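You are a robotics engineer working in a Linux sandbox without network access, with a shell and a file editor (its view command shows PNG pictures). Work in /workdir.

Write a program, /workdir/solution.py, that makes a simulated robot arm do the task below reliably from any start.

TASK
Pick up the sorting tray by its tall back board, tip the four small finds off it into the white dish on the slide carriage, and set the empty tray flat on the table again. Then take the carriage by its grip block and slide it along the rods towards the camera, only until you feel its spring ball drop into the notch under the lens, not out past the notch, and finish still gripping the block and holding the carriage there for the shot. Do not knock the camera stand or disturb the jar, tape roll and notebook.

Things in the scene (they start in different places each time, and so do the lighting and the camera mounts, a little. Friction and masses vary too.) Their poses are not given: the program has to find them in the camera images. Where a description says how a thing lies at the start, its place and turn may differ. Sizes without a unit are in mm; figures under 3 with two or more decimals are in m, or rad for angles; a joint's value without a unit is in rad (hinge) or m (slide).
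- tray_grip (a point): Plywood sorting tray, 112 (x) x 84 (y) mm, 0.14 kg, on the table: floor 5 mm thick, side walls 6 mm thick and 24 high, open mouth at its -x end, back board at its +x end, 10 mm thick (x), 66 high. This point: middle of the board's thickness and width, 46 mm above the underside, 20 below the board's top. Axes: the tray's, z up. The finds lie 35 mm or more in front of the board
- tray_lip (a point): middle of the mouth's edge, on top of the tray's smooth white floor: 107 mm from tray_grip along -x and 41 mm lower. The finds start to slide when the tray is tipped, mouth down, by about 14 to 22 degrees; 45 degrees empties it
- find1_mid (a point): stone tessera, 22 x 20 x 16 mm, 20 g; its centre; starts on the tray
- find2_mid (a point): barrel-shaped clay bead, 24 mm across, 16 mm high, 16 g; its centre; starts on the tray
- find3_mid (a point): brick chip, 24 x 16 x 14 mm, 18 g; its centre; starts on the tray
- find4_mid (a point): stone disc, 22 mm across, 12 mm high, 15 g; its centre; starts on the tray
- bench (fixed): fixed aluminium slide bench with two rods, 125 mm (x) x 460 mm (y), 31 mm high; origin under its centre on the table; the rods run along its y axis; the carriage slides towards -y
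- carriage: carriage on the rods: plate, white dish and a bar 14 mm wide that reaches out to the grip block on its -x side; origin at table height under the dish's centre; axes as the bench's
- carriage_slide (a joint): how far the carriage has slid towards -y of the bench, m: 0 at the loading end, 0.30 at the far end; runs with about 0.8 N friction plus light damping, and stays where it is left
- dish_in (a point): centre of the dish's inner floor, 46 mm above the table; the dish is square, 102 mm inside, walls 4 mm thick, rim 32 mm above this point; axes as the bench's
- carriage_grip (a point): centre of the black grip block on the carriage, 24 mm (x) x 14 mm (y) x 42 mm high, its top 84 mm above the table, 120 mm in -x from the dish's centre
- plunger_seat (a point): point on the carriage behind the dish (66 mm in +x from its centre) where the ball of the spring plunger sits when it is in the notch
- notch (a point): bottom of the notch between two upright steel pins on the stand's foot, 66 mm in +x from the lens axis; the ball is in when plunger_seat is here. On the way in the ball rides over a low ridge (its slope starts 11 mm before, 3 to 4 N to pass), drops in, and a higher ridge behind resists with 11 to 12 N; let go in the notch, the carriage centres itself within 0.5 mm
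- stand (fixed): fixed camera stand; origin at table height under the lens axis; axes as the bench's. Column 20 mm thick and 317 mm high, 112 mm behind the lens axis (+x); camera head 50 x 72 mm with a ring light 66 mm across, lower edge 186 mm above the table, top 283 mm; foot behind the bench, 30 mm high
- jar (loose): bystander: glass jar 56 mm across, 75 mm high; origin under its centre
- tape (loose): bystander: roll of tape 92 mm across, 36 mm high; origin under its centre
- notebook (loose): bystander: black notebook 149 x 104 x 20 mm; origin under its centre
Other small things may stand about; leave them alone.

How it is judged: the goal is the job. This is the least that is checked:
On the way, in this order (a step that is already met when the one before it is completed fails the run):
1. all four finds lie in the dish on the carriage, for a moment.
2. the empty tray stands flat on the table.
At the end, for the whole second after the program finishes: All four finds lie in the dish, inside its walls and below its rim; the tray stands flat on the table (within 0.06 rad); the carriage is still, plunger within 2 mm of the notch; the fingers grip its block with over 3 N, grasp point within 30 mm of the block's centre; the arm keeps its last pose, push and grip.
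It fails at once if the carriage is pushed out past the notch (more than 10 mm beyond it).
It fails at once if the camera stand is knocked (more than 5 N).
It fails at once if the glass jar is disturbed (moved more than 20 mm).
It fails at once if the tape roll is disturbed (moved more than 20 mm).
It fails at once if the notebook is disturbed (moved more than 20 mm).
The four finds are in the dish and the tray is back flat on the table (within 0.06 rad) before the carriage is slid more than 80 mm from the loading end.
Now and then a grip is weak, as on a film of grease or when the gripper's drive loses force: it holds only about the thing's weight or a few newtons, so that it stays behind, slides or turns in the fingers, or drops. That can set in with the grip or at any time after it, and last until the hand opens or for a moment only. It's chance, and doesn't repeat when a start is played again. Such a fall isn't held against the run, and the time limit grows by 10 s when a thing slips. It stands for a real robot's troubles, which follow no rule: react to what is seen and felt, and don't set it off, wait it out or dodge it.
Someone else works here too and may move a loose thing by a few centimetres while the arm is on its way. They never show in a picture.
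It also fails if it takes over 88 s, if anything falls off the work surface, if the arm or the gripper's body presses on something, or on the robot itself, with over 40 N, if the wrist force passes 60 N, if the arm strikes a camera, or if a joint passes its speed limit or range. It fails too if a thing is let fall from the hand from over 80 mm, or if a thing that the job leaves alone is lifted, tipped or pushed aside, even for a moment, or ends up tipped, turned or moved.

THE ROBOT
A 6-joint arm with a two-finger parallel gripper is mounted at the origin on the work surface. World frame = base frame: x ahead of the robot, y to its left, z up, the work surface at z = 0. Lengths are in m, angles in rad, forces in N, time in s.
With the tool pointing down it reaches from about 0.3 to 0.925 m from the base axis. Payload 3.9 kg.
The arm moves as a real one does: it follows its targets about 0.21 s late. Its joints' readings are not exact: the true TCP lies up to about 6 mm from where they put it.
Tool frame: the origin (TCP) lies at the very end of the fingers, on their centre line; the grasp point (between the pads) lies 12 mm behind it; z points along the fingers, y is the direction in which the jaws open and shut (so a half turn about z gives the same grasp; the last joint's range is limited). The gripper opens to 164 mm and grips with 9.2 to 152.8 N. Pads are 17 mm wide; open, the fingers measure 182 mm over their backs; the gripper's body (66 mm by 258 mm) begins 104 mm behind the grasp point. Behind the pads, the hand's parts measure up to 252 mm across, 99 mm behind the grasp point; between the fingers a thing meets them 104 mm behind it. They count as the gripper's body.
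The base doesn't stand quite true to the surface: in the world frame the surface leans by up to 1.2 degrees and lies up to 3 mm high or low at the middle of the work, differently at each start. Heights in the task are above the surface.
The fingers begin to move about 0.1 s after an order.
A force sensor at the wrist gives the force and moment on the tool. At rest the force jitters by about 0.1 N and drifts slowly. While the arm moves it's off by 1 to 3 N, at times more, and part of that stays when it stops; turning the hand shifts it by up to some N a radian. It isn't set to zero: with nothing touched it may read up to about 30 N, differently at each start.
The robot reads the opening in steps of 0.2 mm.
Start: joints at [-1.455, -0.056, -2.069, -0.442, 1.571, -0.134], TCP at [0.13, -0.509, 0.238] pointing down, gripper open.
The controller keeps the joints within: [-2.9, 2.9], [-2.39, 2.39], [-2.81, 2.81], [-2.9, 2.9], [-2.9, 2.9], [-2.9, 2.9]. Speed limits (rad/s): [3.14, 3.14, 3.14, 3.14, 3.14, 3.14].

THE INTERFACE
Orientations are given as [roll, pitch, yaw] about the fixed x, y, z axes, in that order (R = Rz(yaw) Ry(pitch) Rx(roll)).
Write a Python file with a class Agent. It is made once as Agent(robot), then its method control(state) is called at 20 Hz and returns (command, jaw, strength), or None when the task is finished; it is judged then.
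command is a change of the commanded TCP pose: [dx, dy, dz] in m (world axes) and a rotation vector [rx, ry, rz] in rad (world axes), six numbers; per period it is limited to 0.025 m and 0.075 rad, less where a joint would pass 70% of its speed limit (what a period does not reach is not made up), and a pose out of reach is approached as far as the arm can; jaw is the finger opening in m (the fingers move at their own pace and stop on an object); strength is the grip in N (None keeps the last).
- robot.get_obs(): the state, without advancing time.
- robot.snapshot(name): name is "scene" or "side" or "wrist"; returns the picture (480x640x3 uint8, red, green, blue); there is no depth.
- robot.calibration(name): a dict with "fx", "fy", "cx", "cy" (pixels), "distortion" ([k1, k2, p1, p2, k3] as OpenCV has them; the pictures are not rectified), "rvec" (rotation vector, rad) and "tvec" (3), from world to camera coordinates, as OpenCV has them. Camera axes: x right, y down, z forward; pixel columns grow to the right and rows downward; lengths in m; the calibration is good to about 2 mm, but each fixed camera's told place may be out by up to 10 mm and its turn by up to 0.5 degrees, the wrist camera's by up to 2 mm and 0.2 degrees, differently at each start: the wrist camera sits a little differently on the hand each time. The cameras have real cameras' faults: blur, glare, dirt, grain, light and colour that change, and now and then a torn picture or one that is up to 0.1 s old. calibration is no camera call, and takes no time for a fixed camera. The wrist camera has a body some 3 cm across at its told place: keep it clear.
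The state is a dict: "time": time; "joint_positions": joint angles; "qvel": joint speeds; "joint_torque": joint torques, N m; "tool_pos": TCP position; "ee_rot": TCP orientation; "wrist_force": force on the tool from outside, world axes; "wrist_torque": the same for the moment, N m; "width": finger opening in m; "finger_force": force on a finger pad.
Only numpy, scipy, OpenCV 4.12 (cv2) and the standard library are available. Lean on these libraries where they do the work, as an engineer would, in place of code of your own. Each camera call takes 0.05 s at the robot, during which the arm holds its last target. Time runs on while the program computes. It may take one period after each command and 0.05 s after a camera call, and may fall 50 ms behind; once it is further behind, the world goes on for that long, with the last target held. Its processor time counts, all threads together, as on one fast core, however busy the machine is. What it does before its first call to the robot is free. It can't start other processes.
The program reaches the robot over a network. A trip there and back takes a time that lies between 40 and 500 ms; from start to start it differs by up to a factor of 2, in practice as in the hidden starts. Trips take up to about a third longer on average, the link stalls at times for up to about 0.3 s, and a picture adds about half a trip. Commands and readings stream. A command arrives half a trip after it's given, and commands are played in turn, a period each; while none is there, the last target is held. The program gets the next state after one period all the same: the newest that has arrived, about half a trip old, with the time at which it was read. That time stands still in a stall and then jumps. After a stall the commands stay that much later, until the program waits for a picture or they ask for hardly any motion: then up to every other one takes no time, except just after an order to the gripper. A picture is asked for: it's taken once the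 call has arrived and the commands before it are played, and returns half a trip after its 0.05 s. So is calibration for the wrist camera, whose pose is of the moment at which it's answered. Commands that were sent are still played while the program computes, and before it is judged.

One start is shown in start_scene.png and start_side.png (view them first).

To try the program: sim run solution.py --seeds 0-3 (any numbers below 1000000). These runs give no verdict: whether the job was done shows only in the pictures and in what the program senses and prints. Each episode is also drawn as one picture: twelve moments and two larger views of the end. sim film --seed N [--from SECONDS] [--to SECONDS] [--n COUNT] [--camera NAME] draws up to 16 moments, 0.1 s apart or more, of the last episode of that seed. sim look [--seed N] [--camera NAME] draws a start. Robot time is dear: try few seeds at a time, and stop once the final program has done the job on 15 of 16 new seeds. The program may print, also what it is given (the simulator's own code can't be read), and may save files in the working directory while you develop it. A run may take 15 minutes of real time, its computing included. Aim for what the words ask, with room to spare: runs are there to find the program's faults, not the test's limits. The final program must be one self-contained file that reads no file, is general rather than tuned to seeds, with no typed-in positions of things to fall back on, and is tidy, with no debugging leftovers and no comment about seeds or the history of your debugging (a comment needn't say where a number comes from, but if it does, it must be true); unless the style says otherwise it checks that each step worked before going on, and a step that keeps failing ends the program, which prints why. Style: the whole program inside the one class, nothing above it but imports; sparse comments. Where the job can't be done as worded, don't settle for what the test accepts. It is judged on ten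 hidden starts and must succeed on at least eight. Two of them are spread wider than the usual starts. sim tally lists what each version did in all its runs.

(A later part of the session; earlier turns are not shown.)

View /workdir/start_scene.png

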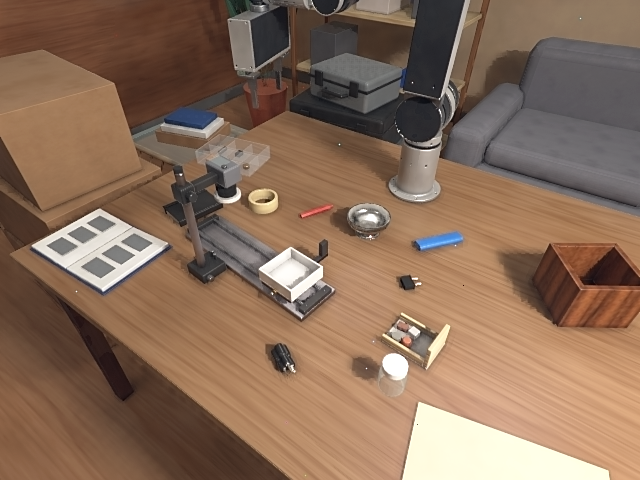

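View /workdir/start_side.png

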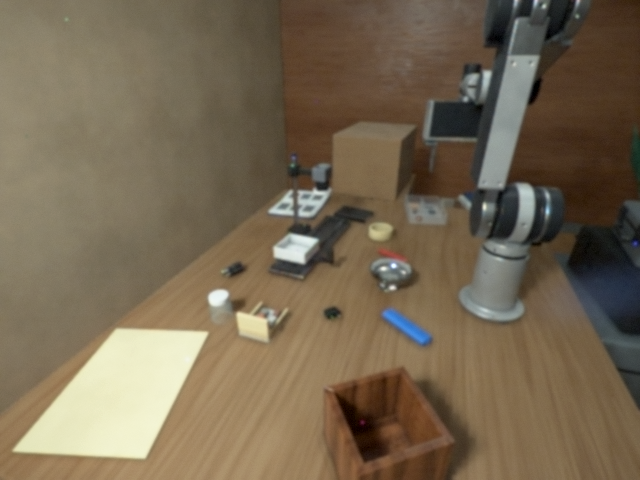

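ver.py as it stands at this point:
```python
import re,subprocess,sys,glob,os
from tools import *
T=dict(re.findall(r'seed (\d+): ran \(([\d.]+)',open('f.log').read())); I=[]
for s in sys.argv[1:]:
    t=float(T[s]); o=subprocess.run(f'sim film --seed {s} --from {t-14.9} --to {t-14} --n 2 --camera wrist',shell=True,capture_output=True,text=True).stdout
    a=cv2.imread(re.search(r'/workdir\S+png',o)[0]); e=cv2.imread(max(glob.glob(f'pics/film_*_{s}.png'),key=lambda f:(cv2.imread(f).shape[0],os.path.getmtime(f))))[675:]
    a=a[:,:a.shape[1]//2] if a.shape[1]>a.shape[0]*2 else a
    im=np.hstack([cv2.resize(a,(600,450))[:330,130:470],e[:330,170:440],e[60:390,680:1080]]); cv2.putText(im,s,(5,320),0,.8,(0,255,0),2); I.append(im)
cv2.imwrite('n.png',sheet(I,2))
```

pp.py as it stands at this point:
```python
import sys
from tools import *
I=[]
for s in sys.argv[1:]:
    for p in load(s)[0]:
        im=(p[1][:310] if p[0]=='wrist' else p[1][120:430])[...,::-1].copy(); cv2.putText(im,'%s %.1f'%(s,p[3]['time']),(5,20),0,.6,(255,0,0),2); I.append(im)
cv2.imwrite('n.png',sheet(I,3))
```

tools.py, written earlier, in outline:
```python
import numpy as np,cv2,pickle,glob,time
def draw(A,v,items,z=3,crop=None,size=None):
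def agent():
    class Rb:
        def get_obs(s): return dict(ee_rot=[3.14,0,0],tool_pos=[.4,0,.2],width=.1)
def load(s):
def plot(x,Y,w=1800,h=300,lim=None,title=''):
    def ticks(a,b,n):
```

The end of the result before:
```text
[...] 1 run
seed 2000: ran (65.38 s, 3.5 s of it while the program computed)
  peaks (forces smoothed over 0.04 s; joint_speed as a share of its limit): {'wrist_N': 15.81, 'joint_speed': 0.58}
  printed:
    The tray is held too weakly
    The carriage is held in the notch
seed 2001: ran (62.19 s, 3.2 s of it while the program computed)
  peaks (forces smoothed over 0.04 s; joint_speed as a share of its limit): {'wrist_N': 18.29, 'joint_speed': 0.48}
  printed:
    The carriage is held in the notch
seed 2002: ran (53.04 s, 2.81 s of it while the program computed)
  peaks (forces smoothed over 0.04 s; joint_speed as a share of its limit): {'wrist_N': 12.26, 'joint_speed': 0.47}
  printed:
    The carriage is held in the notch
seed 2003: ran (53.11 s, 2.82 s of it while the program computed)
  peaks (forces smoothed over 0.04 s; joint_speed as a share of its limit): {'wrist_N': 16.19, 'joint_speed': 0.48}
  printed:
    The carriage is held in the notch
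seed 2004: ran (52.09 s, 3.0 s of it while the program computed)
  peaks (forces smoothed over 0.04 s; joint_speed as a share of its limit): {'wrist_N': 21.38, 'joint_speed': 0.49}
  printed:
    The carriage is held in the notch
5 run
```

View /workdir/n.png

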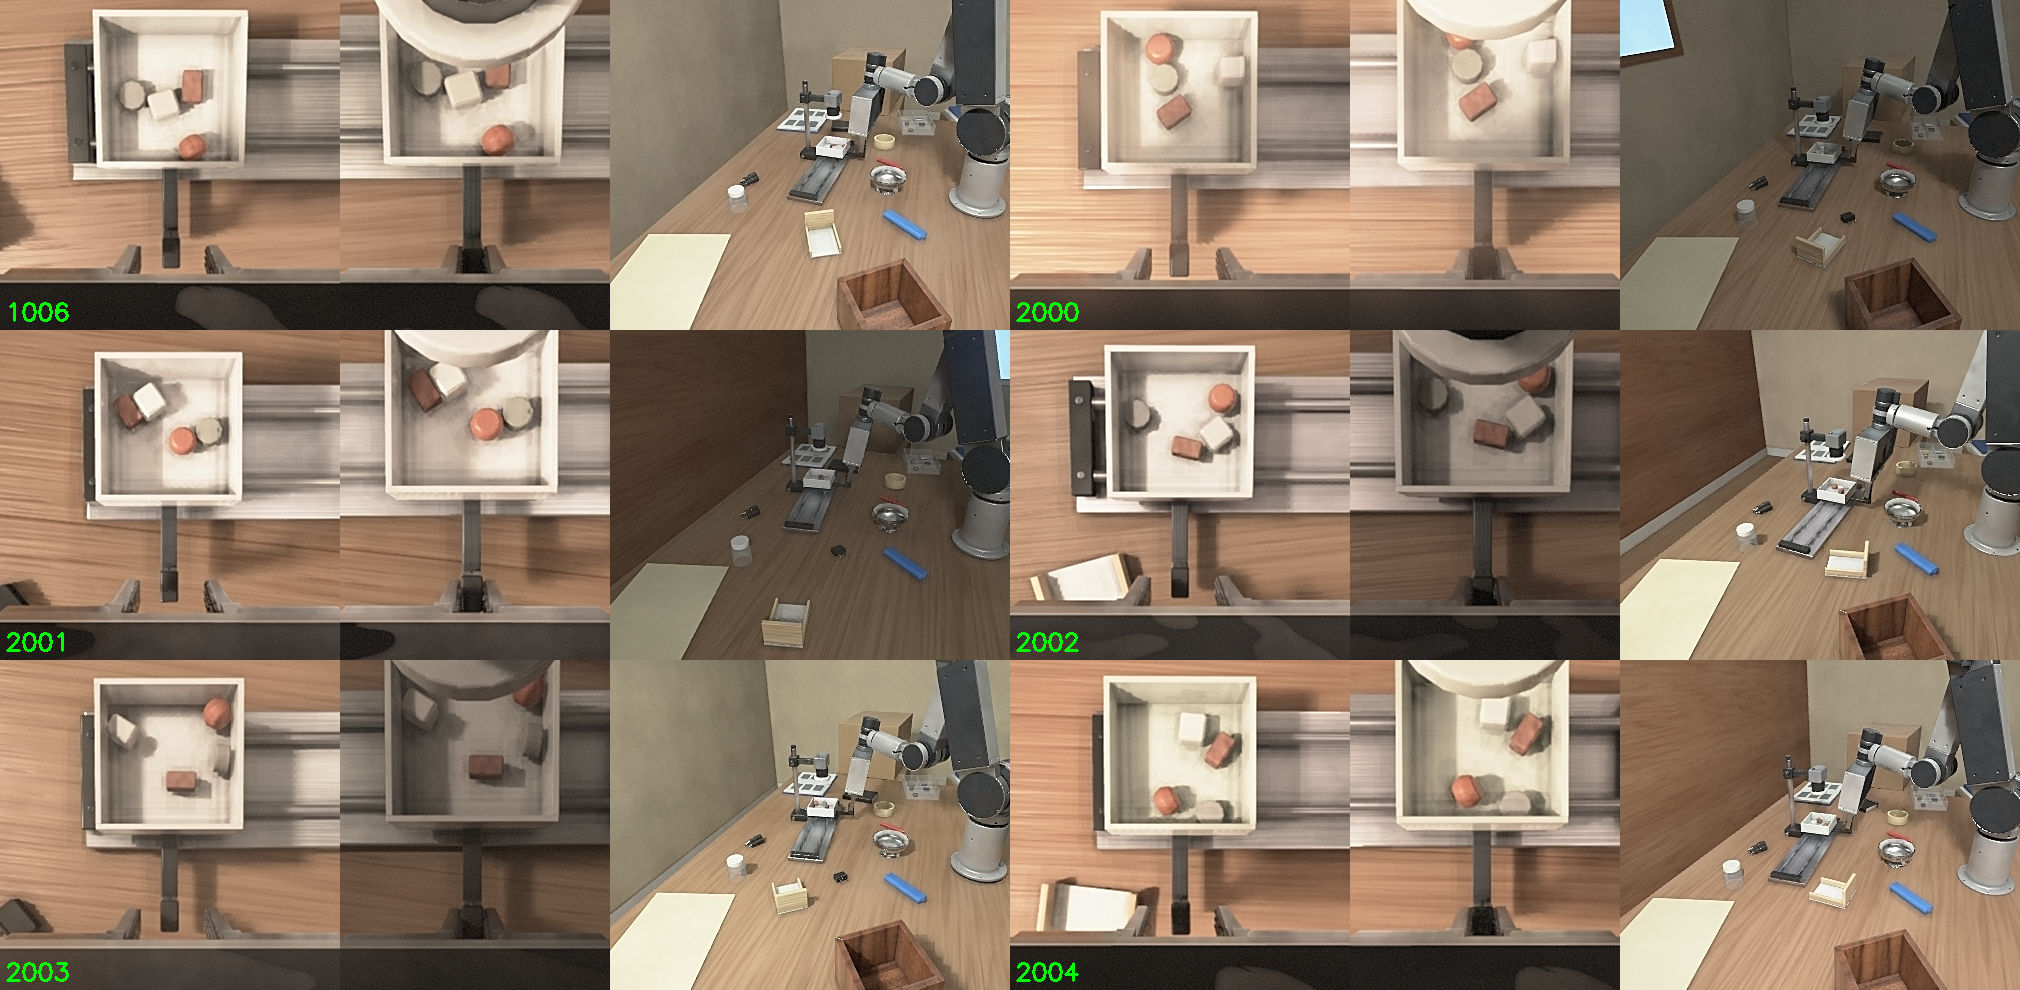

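```bash
cd /workdir; cp $(sim film --seed 2001 --from 5 --to 23 --n 16 --camera wrist | grep -o '/workdir.*png') o.png; sim run solution.py --seeds 2005-2009 | tee -a f.log | grep -v drawn; python3 ver.py $(seq 2005 2009)
```

View /workdir/o.png

View /workdir/n.png

```text
seed 2005: ran (50.85 s, 2.77 s of it while the program computed)
  peaks (forces smoothed over 0.04 s; joint_speed as a share of its limit): {'wrist_N': 27.43, 'joint_speed': 0.57}
  printed:
    The carriage is held in the notch
seed 2006: ran (56.78 s, 2.96 s of it while the program computed)
  peaks (forces smoothed over 0.04 s; joint_speed as a share of its limit): {'wrist_N': 16.35, 'joint_speed': 0.49}
  printed:
    The carriage is held in the notch
seed 2007: ran (51.35 s, 2.99 s of it while the program computed)
  peaks (forces smoothed over 0.04 s; joint_speed as a share of its limit): {'wrist_N': 16.09, 'joint_speed': 0.56}
  printed:
    The carriage is held in the notch
seed 2008: ran (52.71 s, 3.17 s of it while the program computed)
  peaks (forces smoothed over 0.04 s; joint_speed as a share of its limit): {'wrist_N': 19.75, 'joint_speed': 0.52}
  printed:
    The carriage is held in the notch
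seed 2009: ran (50.68 s, 3.0 s of it while the program computed)
  peaks (forces smoothed over 0.04 s; joint_speed as a share of its limit): {'wrist_N': 25.43, 'joint_speed': 0.48}
  printed:
    The carriage is held in the notch
5 run
```

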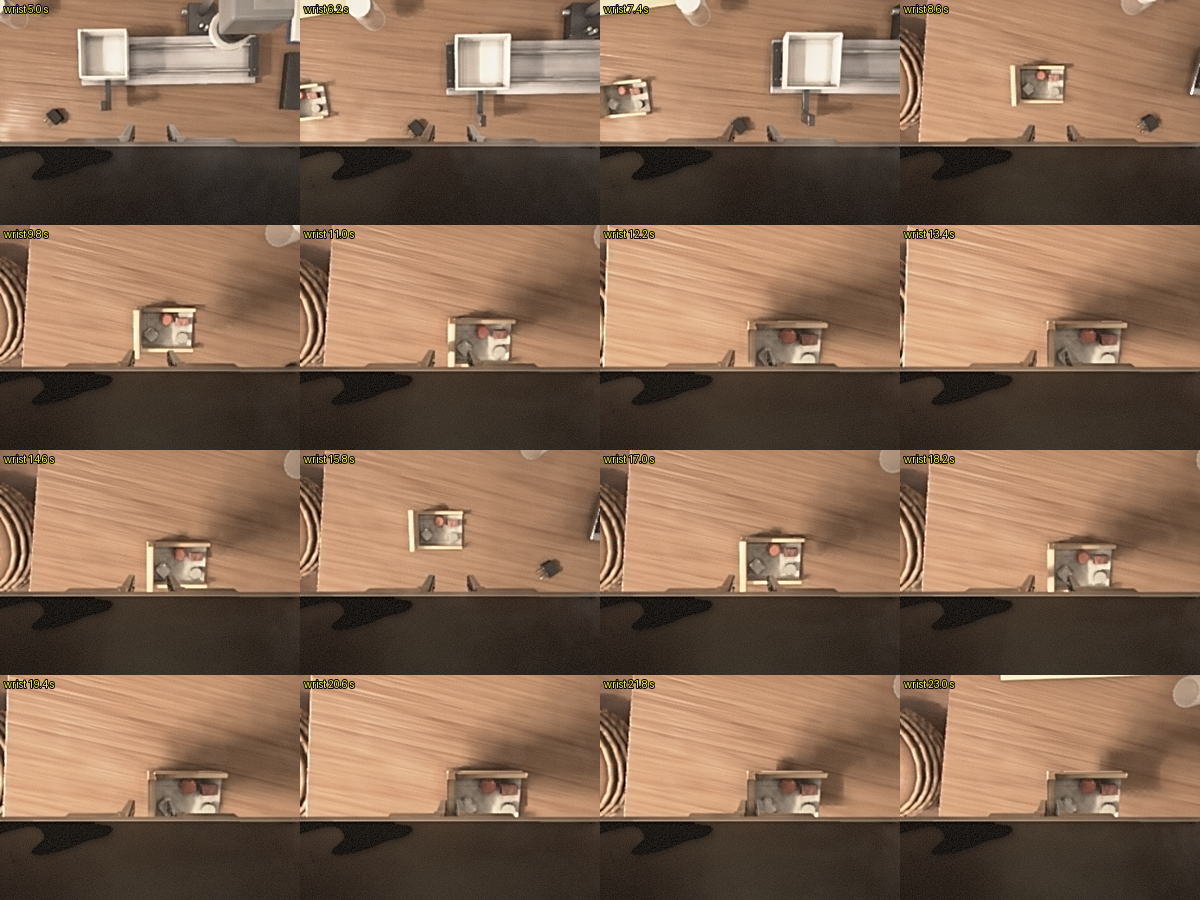

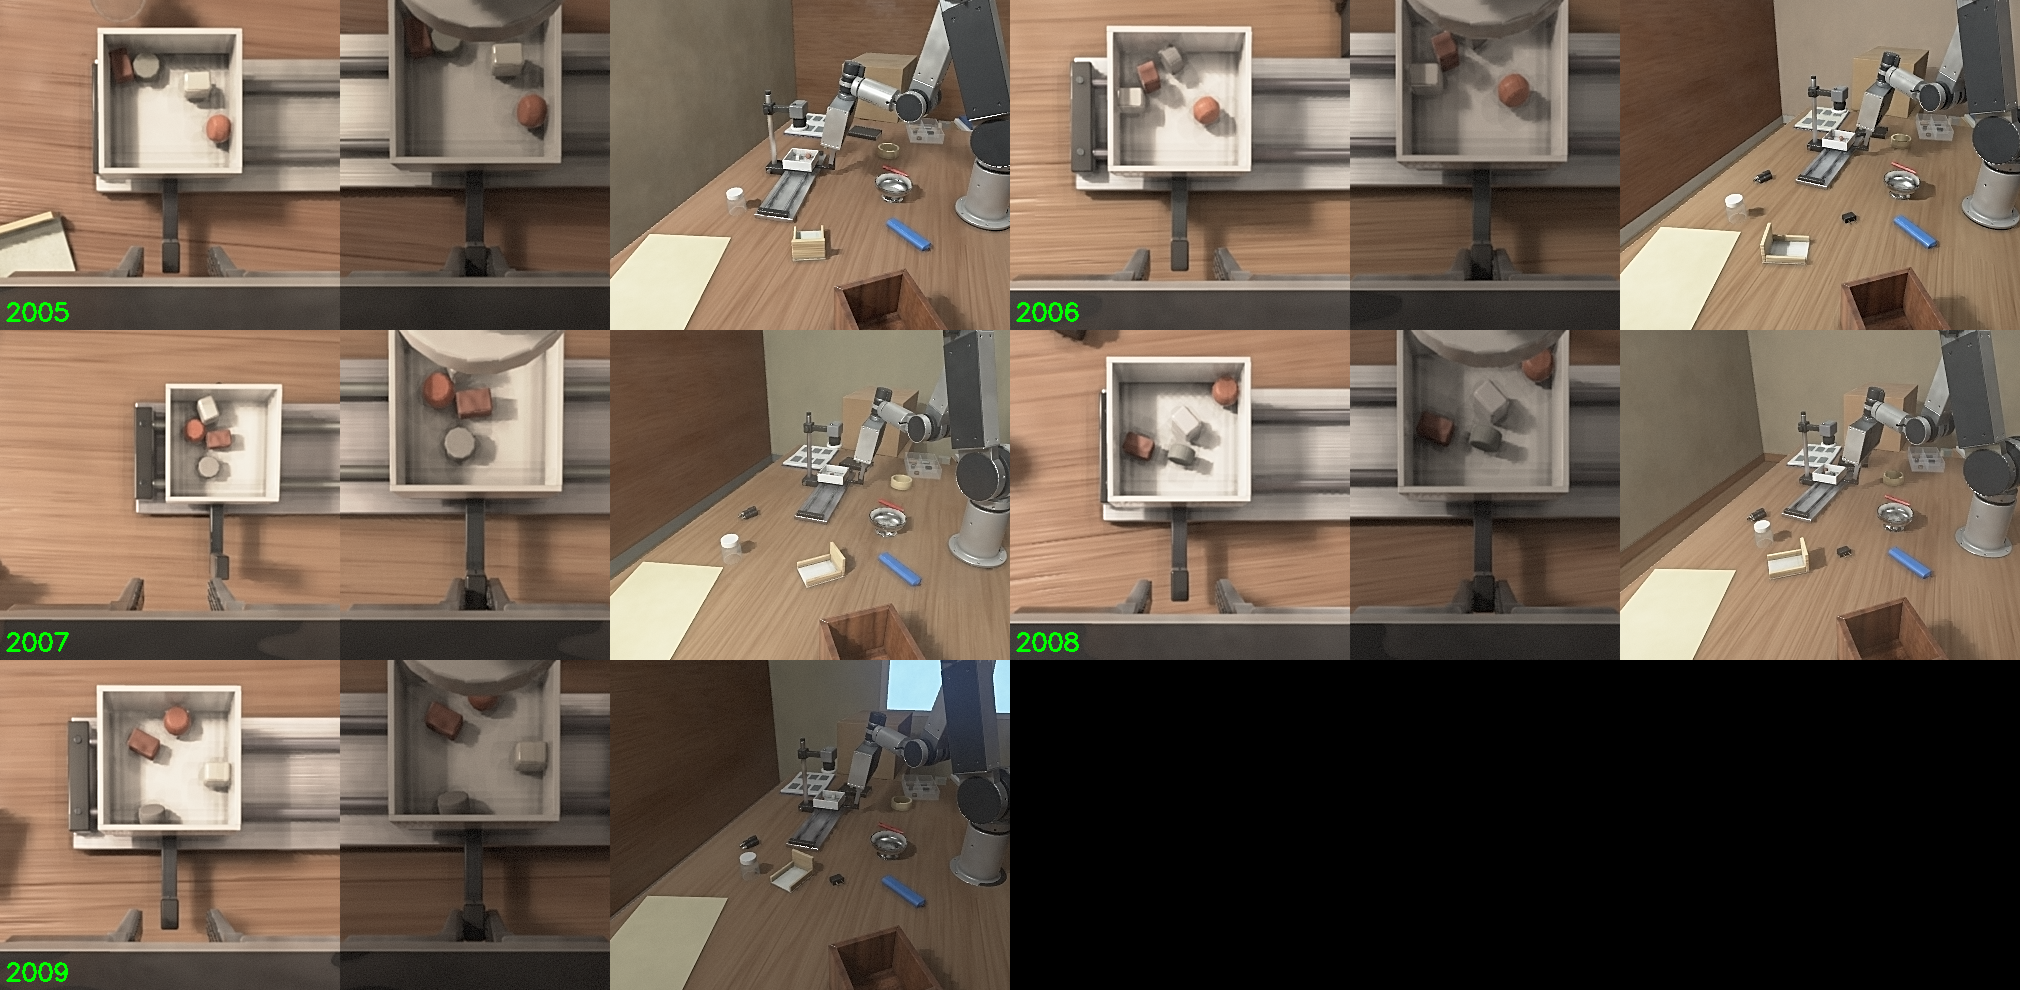

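```bash
cd /workdir; (cat noted.py; sed "s/SEED/2001/" harness.txt; printf '\n_B2=Agent\nclass Agent(_B2):\n    def control(s,st): return None if st["time"]>14.5 else super().control(st)\n') > devinj.py; sim run devinj.py --seeds 2001; cat d/n_2001.txt; python3 pp.py 2001; grep -h stayed d/n_{0,5,8,9,12,14,16,20,23,27,28,33,34}.txt | sort -k3 -n | head -8
```

View /workdir/n.png

```text
seed 2001: ran (15.91 s, 2.54 s of it while the program computed)
  peaks (forces smoothed over 0.04 s; joint_speed as a share of its limit): {'wrist_N': 3.23, 'joint_speed': 0.27}
seed 2001 drawn, picture: /workdir/pics/film_48_2001.png
1 run
6.4 rig [0.5068 0.5013] [ 0.58    0.0431 -0.0008] [0.0058 0.0253 0.9997] [-0.1561 -0.2371] [-0.1561 -0.2418]
8.6 tray 0.5659 [ 0.4428  0.5217 -0.0072] [-0.0084 -0.0061  0.0051 -0.0011  0.002  -0.0036]
8.6 flat 0.0057 0.0053
10.3 stayed 0.4708 [-0.0004  0.0002 -0.0006  0.0012  0.0015 -0.0011]
12.1 stayed 0.3913 [-0.0002 -0.0001 -0.0001  0.0052 -0.0025 -0.0008]
13.0 grip 0.0096 69.9898
14.0 held [0.3844 0.3844] [-0.0003 -0.0005 -0.0028  0.0015 -0.0198  0.0025]
12.0 stayed 0.3393 [-0.0026 -0.0012  0.0006 -0.0045  0.0038 -0.0021]
10.3 stayed 0.3481 [ 0.0035 -0.0373  0.0002  0.0029 -0.0008 -0.1446]
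10.3 stayed 0.3506 [ 0.0035 -0.0373  0.0005  0.0029 -0.0007 -0.1453]
11.3 stayed 0.3798 [-0.0017 -0.0007  0.0003  0.0006  0.0035  0.0122]
12.1 stayed 0.3815 [-0.0028 -0.0011  0.0019  0.0032  0.0005 -0.0041]
22.6 stayed 0.3897 [ 0.0002 -0.      0.0006  0.0016  0.0026  0.0047]
24.6 stayed 0.3947 [-0.0005  0.0007  0.0013  0.0019  0.0007 -0.0007]
12.3 stayed 0.4122 [-0.0004 -0.0004  0.0017  0.004   0.0022  0.0091]
```

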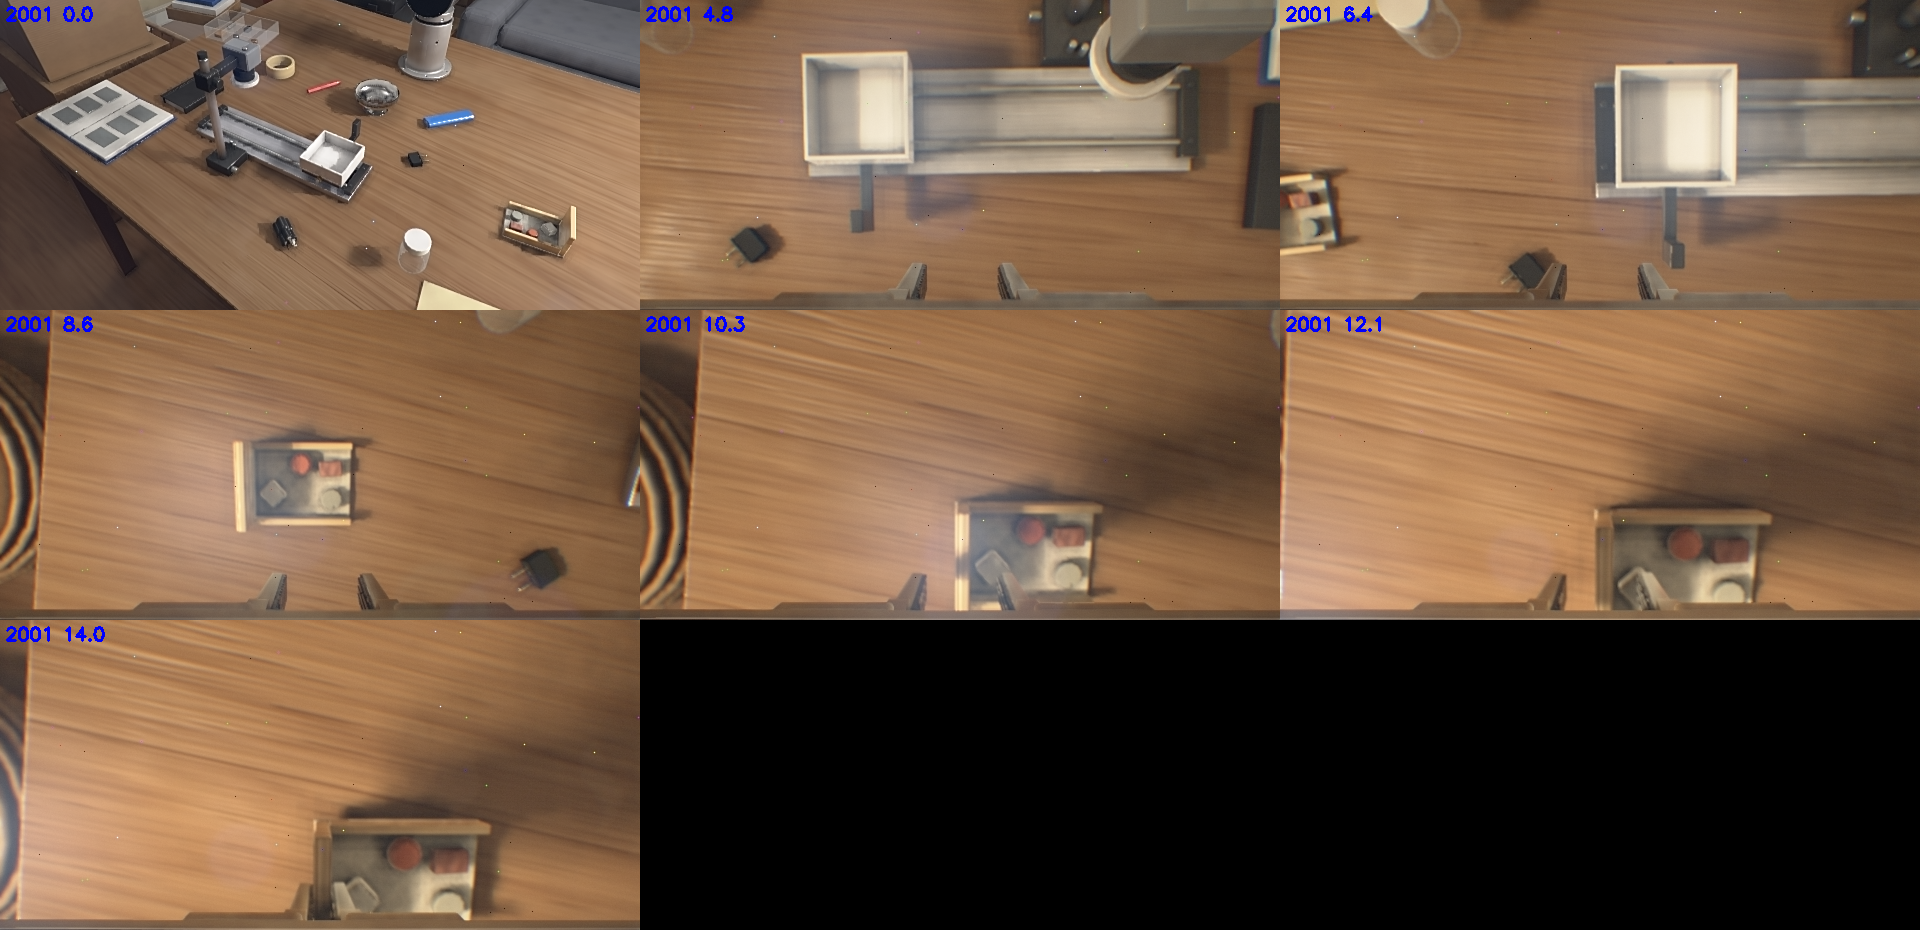

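```bash
cd /workdir; cat > t7.py <<'E'
from tools import *
A=agent(); rng=np.random.default_rng(0)
for s in (2001,0,5,7,8,9,10,12,14,15,16,20,23,27,28,33,34):
    P=[p for p in load(s)[0] if p[0]=='wrist' and p[3]['width']>.04 and p[3]['tool_pos'][2]<.1 and p[3]['time']<17][-2:]; out=[]
    for p in P:
        v=A.make_view(*p[:3]); A.look=lambda n:v; bad=miss=0
        for k in range(12):
            A.tray=A.nudged(p[4]['tray'],rng.normal(0,1,6)*[.001,.001,.0015,.004,.004,.005]); bad+=A.tray_stayed() is None
        for a in np.arange(8)*np.pi/4:
            A.tray=p[4]['tray']@A.pose([.02*np.cos(a),.02*np.sin(a),0]); miss+=A.tray_stayed() is not None
        out.append((bad,miss))
    print(s,out,end='; ')
E
python3 t7.py
```

```text
2001 [(0, 0), (0, 0)]; 0 [(0, 0), (0, 0)]; 5 [(0, 0), (0, 0)]; 7 [(0, 0), (0, 0)]; 8 [(0, 0), (0, 0)]; 9 [(0, 0), (0, 0)]; 10 [(0, 0), (0, 0)]; 12 [(0, 0), (0, 0)]; 14 [(0, 0), (0, 0)]; 15 [(0, 0), (0, 0)]; 16 [(0, 0), (0, 0)]; 20 [(0, 0), (0, 0)]; 23 [(0, 0), (0, 0)]; 27 [(0, 0), (0, 0)]; 28 [(0, 0), (0, 0)]; 33 [(0, 0), (0, 0)]; 34 [(0, 0), (0, 0)];
```

```bash
cd /workdir; sim run solution.py --seeds 2010-2015 | tee -a f.log | grep -v drawn; python3 ver.py $(seq 2010 2015); sim tally | tail -15
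```

View /workdir/n.png

```text
seed 2010: ran (52.81 s, 2.82 s of it while the program computed)
  peaks (forces smoothed over 0.04 s; joint_speed as a share of its limit): {'wrist_N': 13.36, 'joint_speed': 0.49}
  printed:
    The carriage is held in the notch
seed 2011: ran (51.64 s, 2.85 s of it while the program computed)
  peaks (forces smoothed over 0.04 s; joint_speed as a share of its limit): {'wrist_N': 24.07, 'joint_speed': 0.55}
  printed:
    The carriage is held in the notch
seed 2012: ran (58.17 s, 2.84 s of it while the program computed)
  peaks (forces smoothed over 0.04 s; joint_speed as a share of its limit): {'wrist_N': 20.67, 'joint_speed': 0.47}
  printed:
    The carriage is held in the notch
seed 2013: ran (52.86 s, 3.12 s of it while the program computed)
  peaks (forces smoothed over 0.04 s; joint_speed as a share of its limit): {'wrist_N': 18.94, 'joint_speed': 0.48}
  printed:
    The carriage is held in the notch
seed 2014: ran (53.1 s, 2.84 s of it while the program computed)
  peaks (forces smoothed over 0.04 s; joint_speed as a share of its limit): {'wrist_N': 22.8, 'joint_speed': 0.59}
  printed:
    The carriage is held in the notch
seed 2015: ran (52.18 s, 2.85 s of it while the program computed)
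  peaks (forces smoothed over 0.04 s; joint_speed as a share of its limit): {'wrist_N': 14.35, 'joint_speed': 0.48}
  printed:
    The carriage is held in the notch
6 run
versions 1-16: 19 runs
version 17, devinj.py: 1 runs, on seeds 15; peak wrist force 37 N, highest fall 51 mm, largest shift of a thing to be left alone 0 mm
version 18, devinj.py: 1 runs, on seeds 15; peak wrist force 18 N, highest fall 44 mm, largest shift of a thing to be left alone 0 mm
version 19, devinj.py: 1 runs, on seeds 33; peak wrist force 22 N, highest fall 20 mm, largest shift of a thing to be left alone 0 mm
version 20, devinj.py: 1 runs, on seeds 0; peak wrist force 19 N, highest fall 21 mm, largest shift of a thing to be left alone 0 mm
version 21, dev.py: 1 runs, on seeds 16; peak wrist force 16 N, highest fall 19 mm, largest shift of a thing to be left alone 0 mm
version 22, dev.py: 1 runs, on seeds 23; peak wrist force 16 N, highest fall 18 mm, largest shift of a thing to be left alone 0 mm
version 23, dev.py: 1 runs, on seeds 28; peak wrist force 26 N, highest fall 23 mm, largest shift of a thing to be left alone 0 mm
version 24, dev.py: 1 runs, on seeds 34; peak wrist force 19 N, highest fall 32 mm, largest shift of a thing to be left alone 0 mm
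version 25, devinj.py: 1 runs, on seeds 7; peak wrist force 19 N, highest fall 20 mm, largest shift of a thing to be left alone 0 mm
version 26, solution.py: 8 runs, on seeds 1000-1007; peak wrist force 22 N, highest fall 25 mm, largest shift of a thing to be left alone 0 mm
version 27, solution.py as it stands: 17 runs, on seeds 1006,2000-2015; peak wrist force 27 N, highest fall 23 mm, largest shift of a thing to be left alone 0 mm
version 28, devinj.py: 1 runs, on seeds 2001; peak wrist force 3 N, highest fall 0 mm, largest shift of a thing to be left alone 0 mm
```

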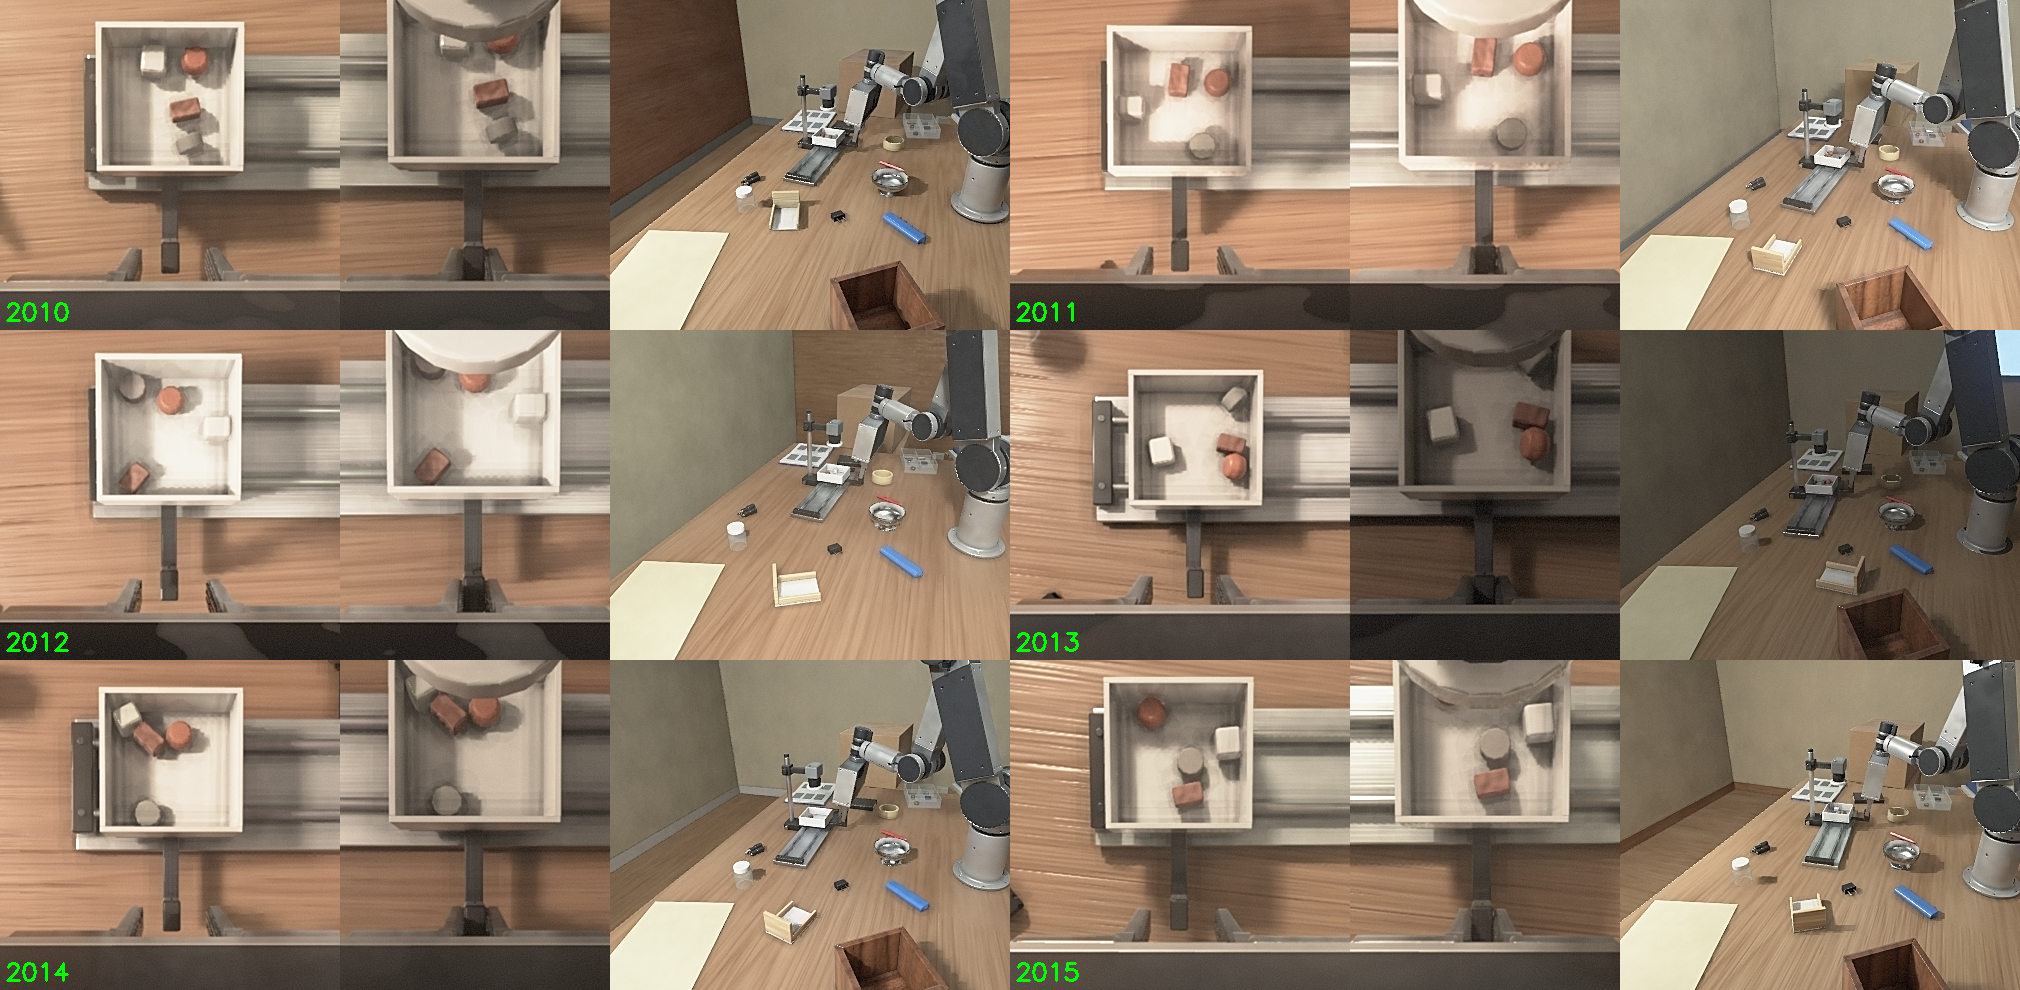

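```bash
cd /workdir; python3 -c "
import ast,re
s=open('solution.py').read(); t=ast.parse(s); print([type(n).__name__ for n in t.body], len(s.splitlines()))
print('unused:',[f.name for f in t.body[-1].body if isinstance(f,ast.FunctionDef) and 'self.'+f.name not in s])"; grep -n -i -E "seed|note\(|dbg|open\(|pickle" solution.py; grep -n "#" solution.py | grep -v -- ----; mkdir -p dev; mv d L *.sh *.txt f.log m.png n.png n1.png o.png o1.png dev/; for f in *.py; do [ $f != solution.py ] && mv $f dev/; done; rm -rf __pycache__; ls; sim tally | grep stands
```

```text
['Import', 'ImportFrom', 'Import', 'Import', 'ImportFrom', 'ImportFrom', 'ClassDef'] 929
unused: ['__init__', 'control']
11:    # Shapes are boxes [x0, x1, y0, y1, z0, z1] in each thing's own frame.
26:    TURN_RATE = 0.96  # mean; the peak stays within the limit per period
30:    SEEN = 0.25  # least edge score of a model that is found
110:        rows = 288 if name == "wrist" else 474  # the gripper's body fills the rest
406:        swing = (b.base - b.twist) - (a.base - a.twist)  # the way round that the last joint allows
714:            self.strength = 15  # the board slides in the pads rather than being pressed hard on the table
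745:            if np.count_nonzero(change > 0.1) > 1000:  # glare can hide the pale finds from the count
895:        # The ball resists on the low ridge, pulls as it drops in, then meets the high ridge.
dev
pics
solution.py
start_scene.png
start_side.png
version 27, solution.py as it stands: 17 runs, on seeds 1006,2000-2015; peak wrist force 27 N, highest fall 23 mm, largest shift of a thing to be left alone 0 mm
```

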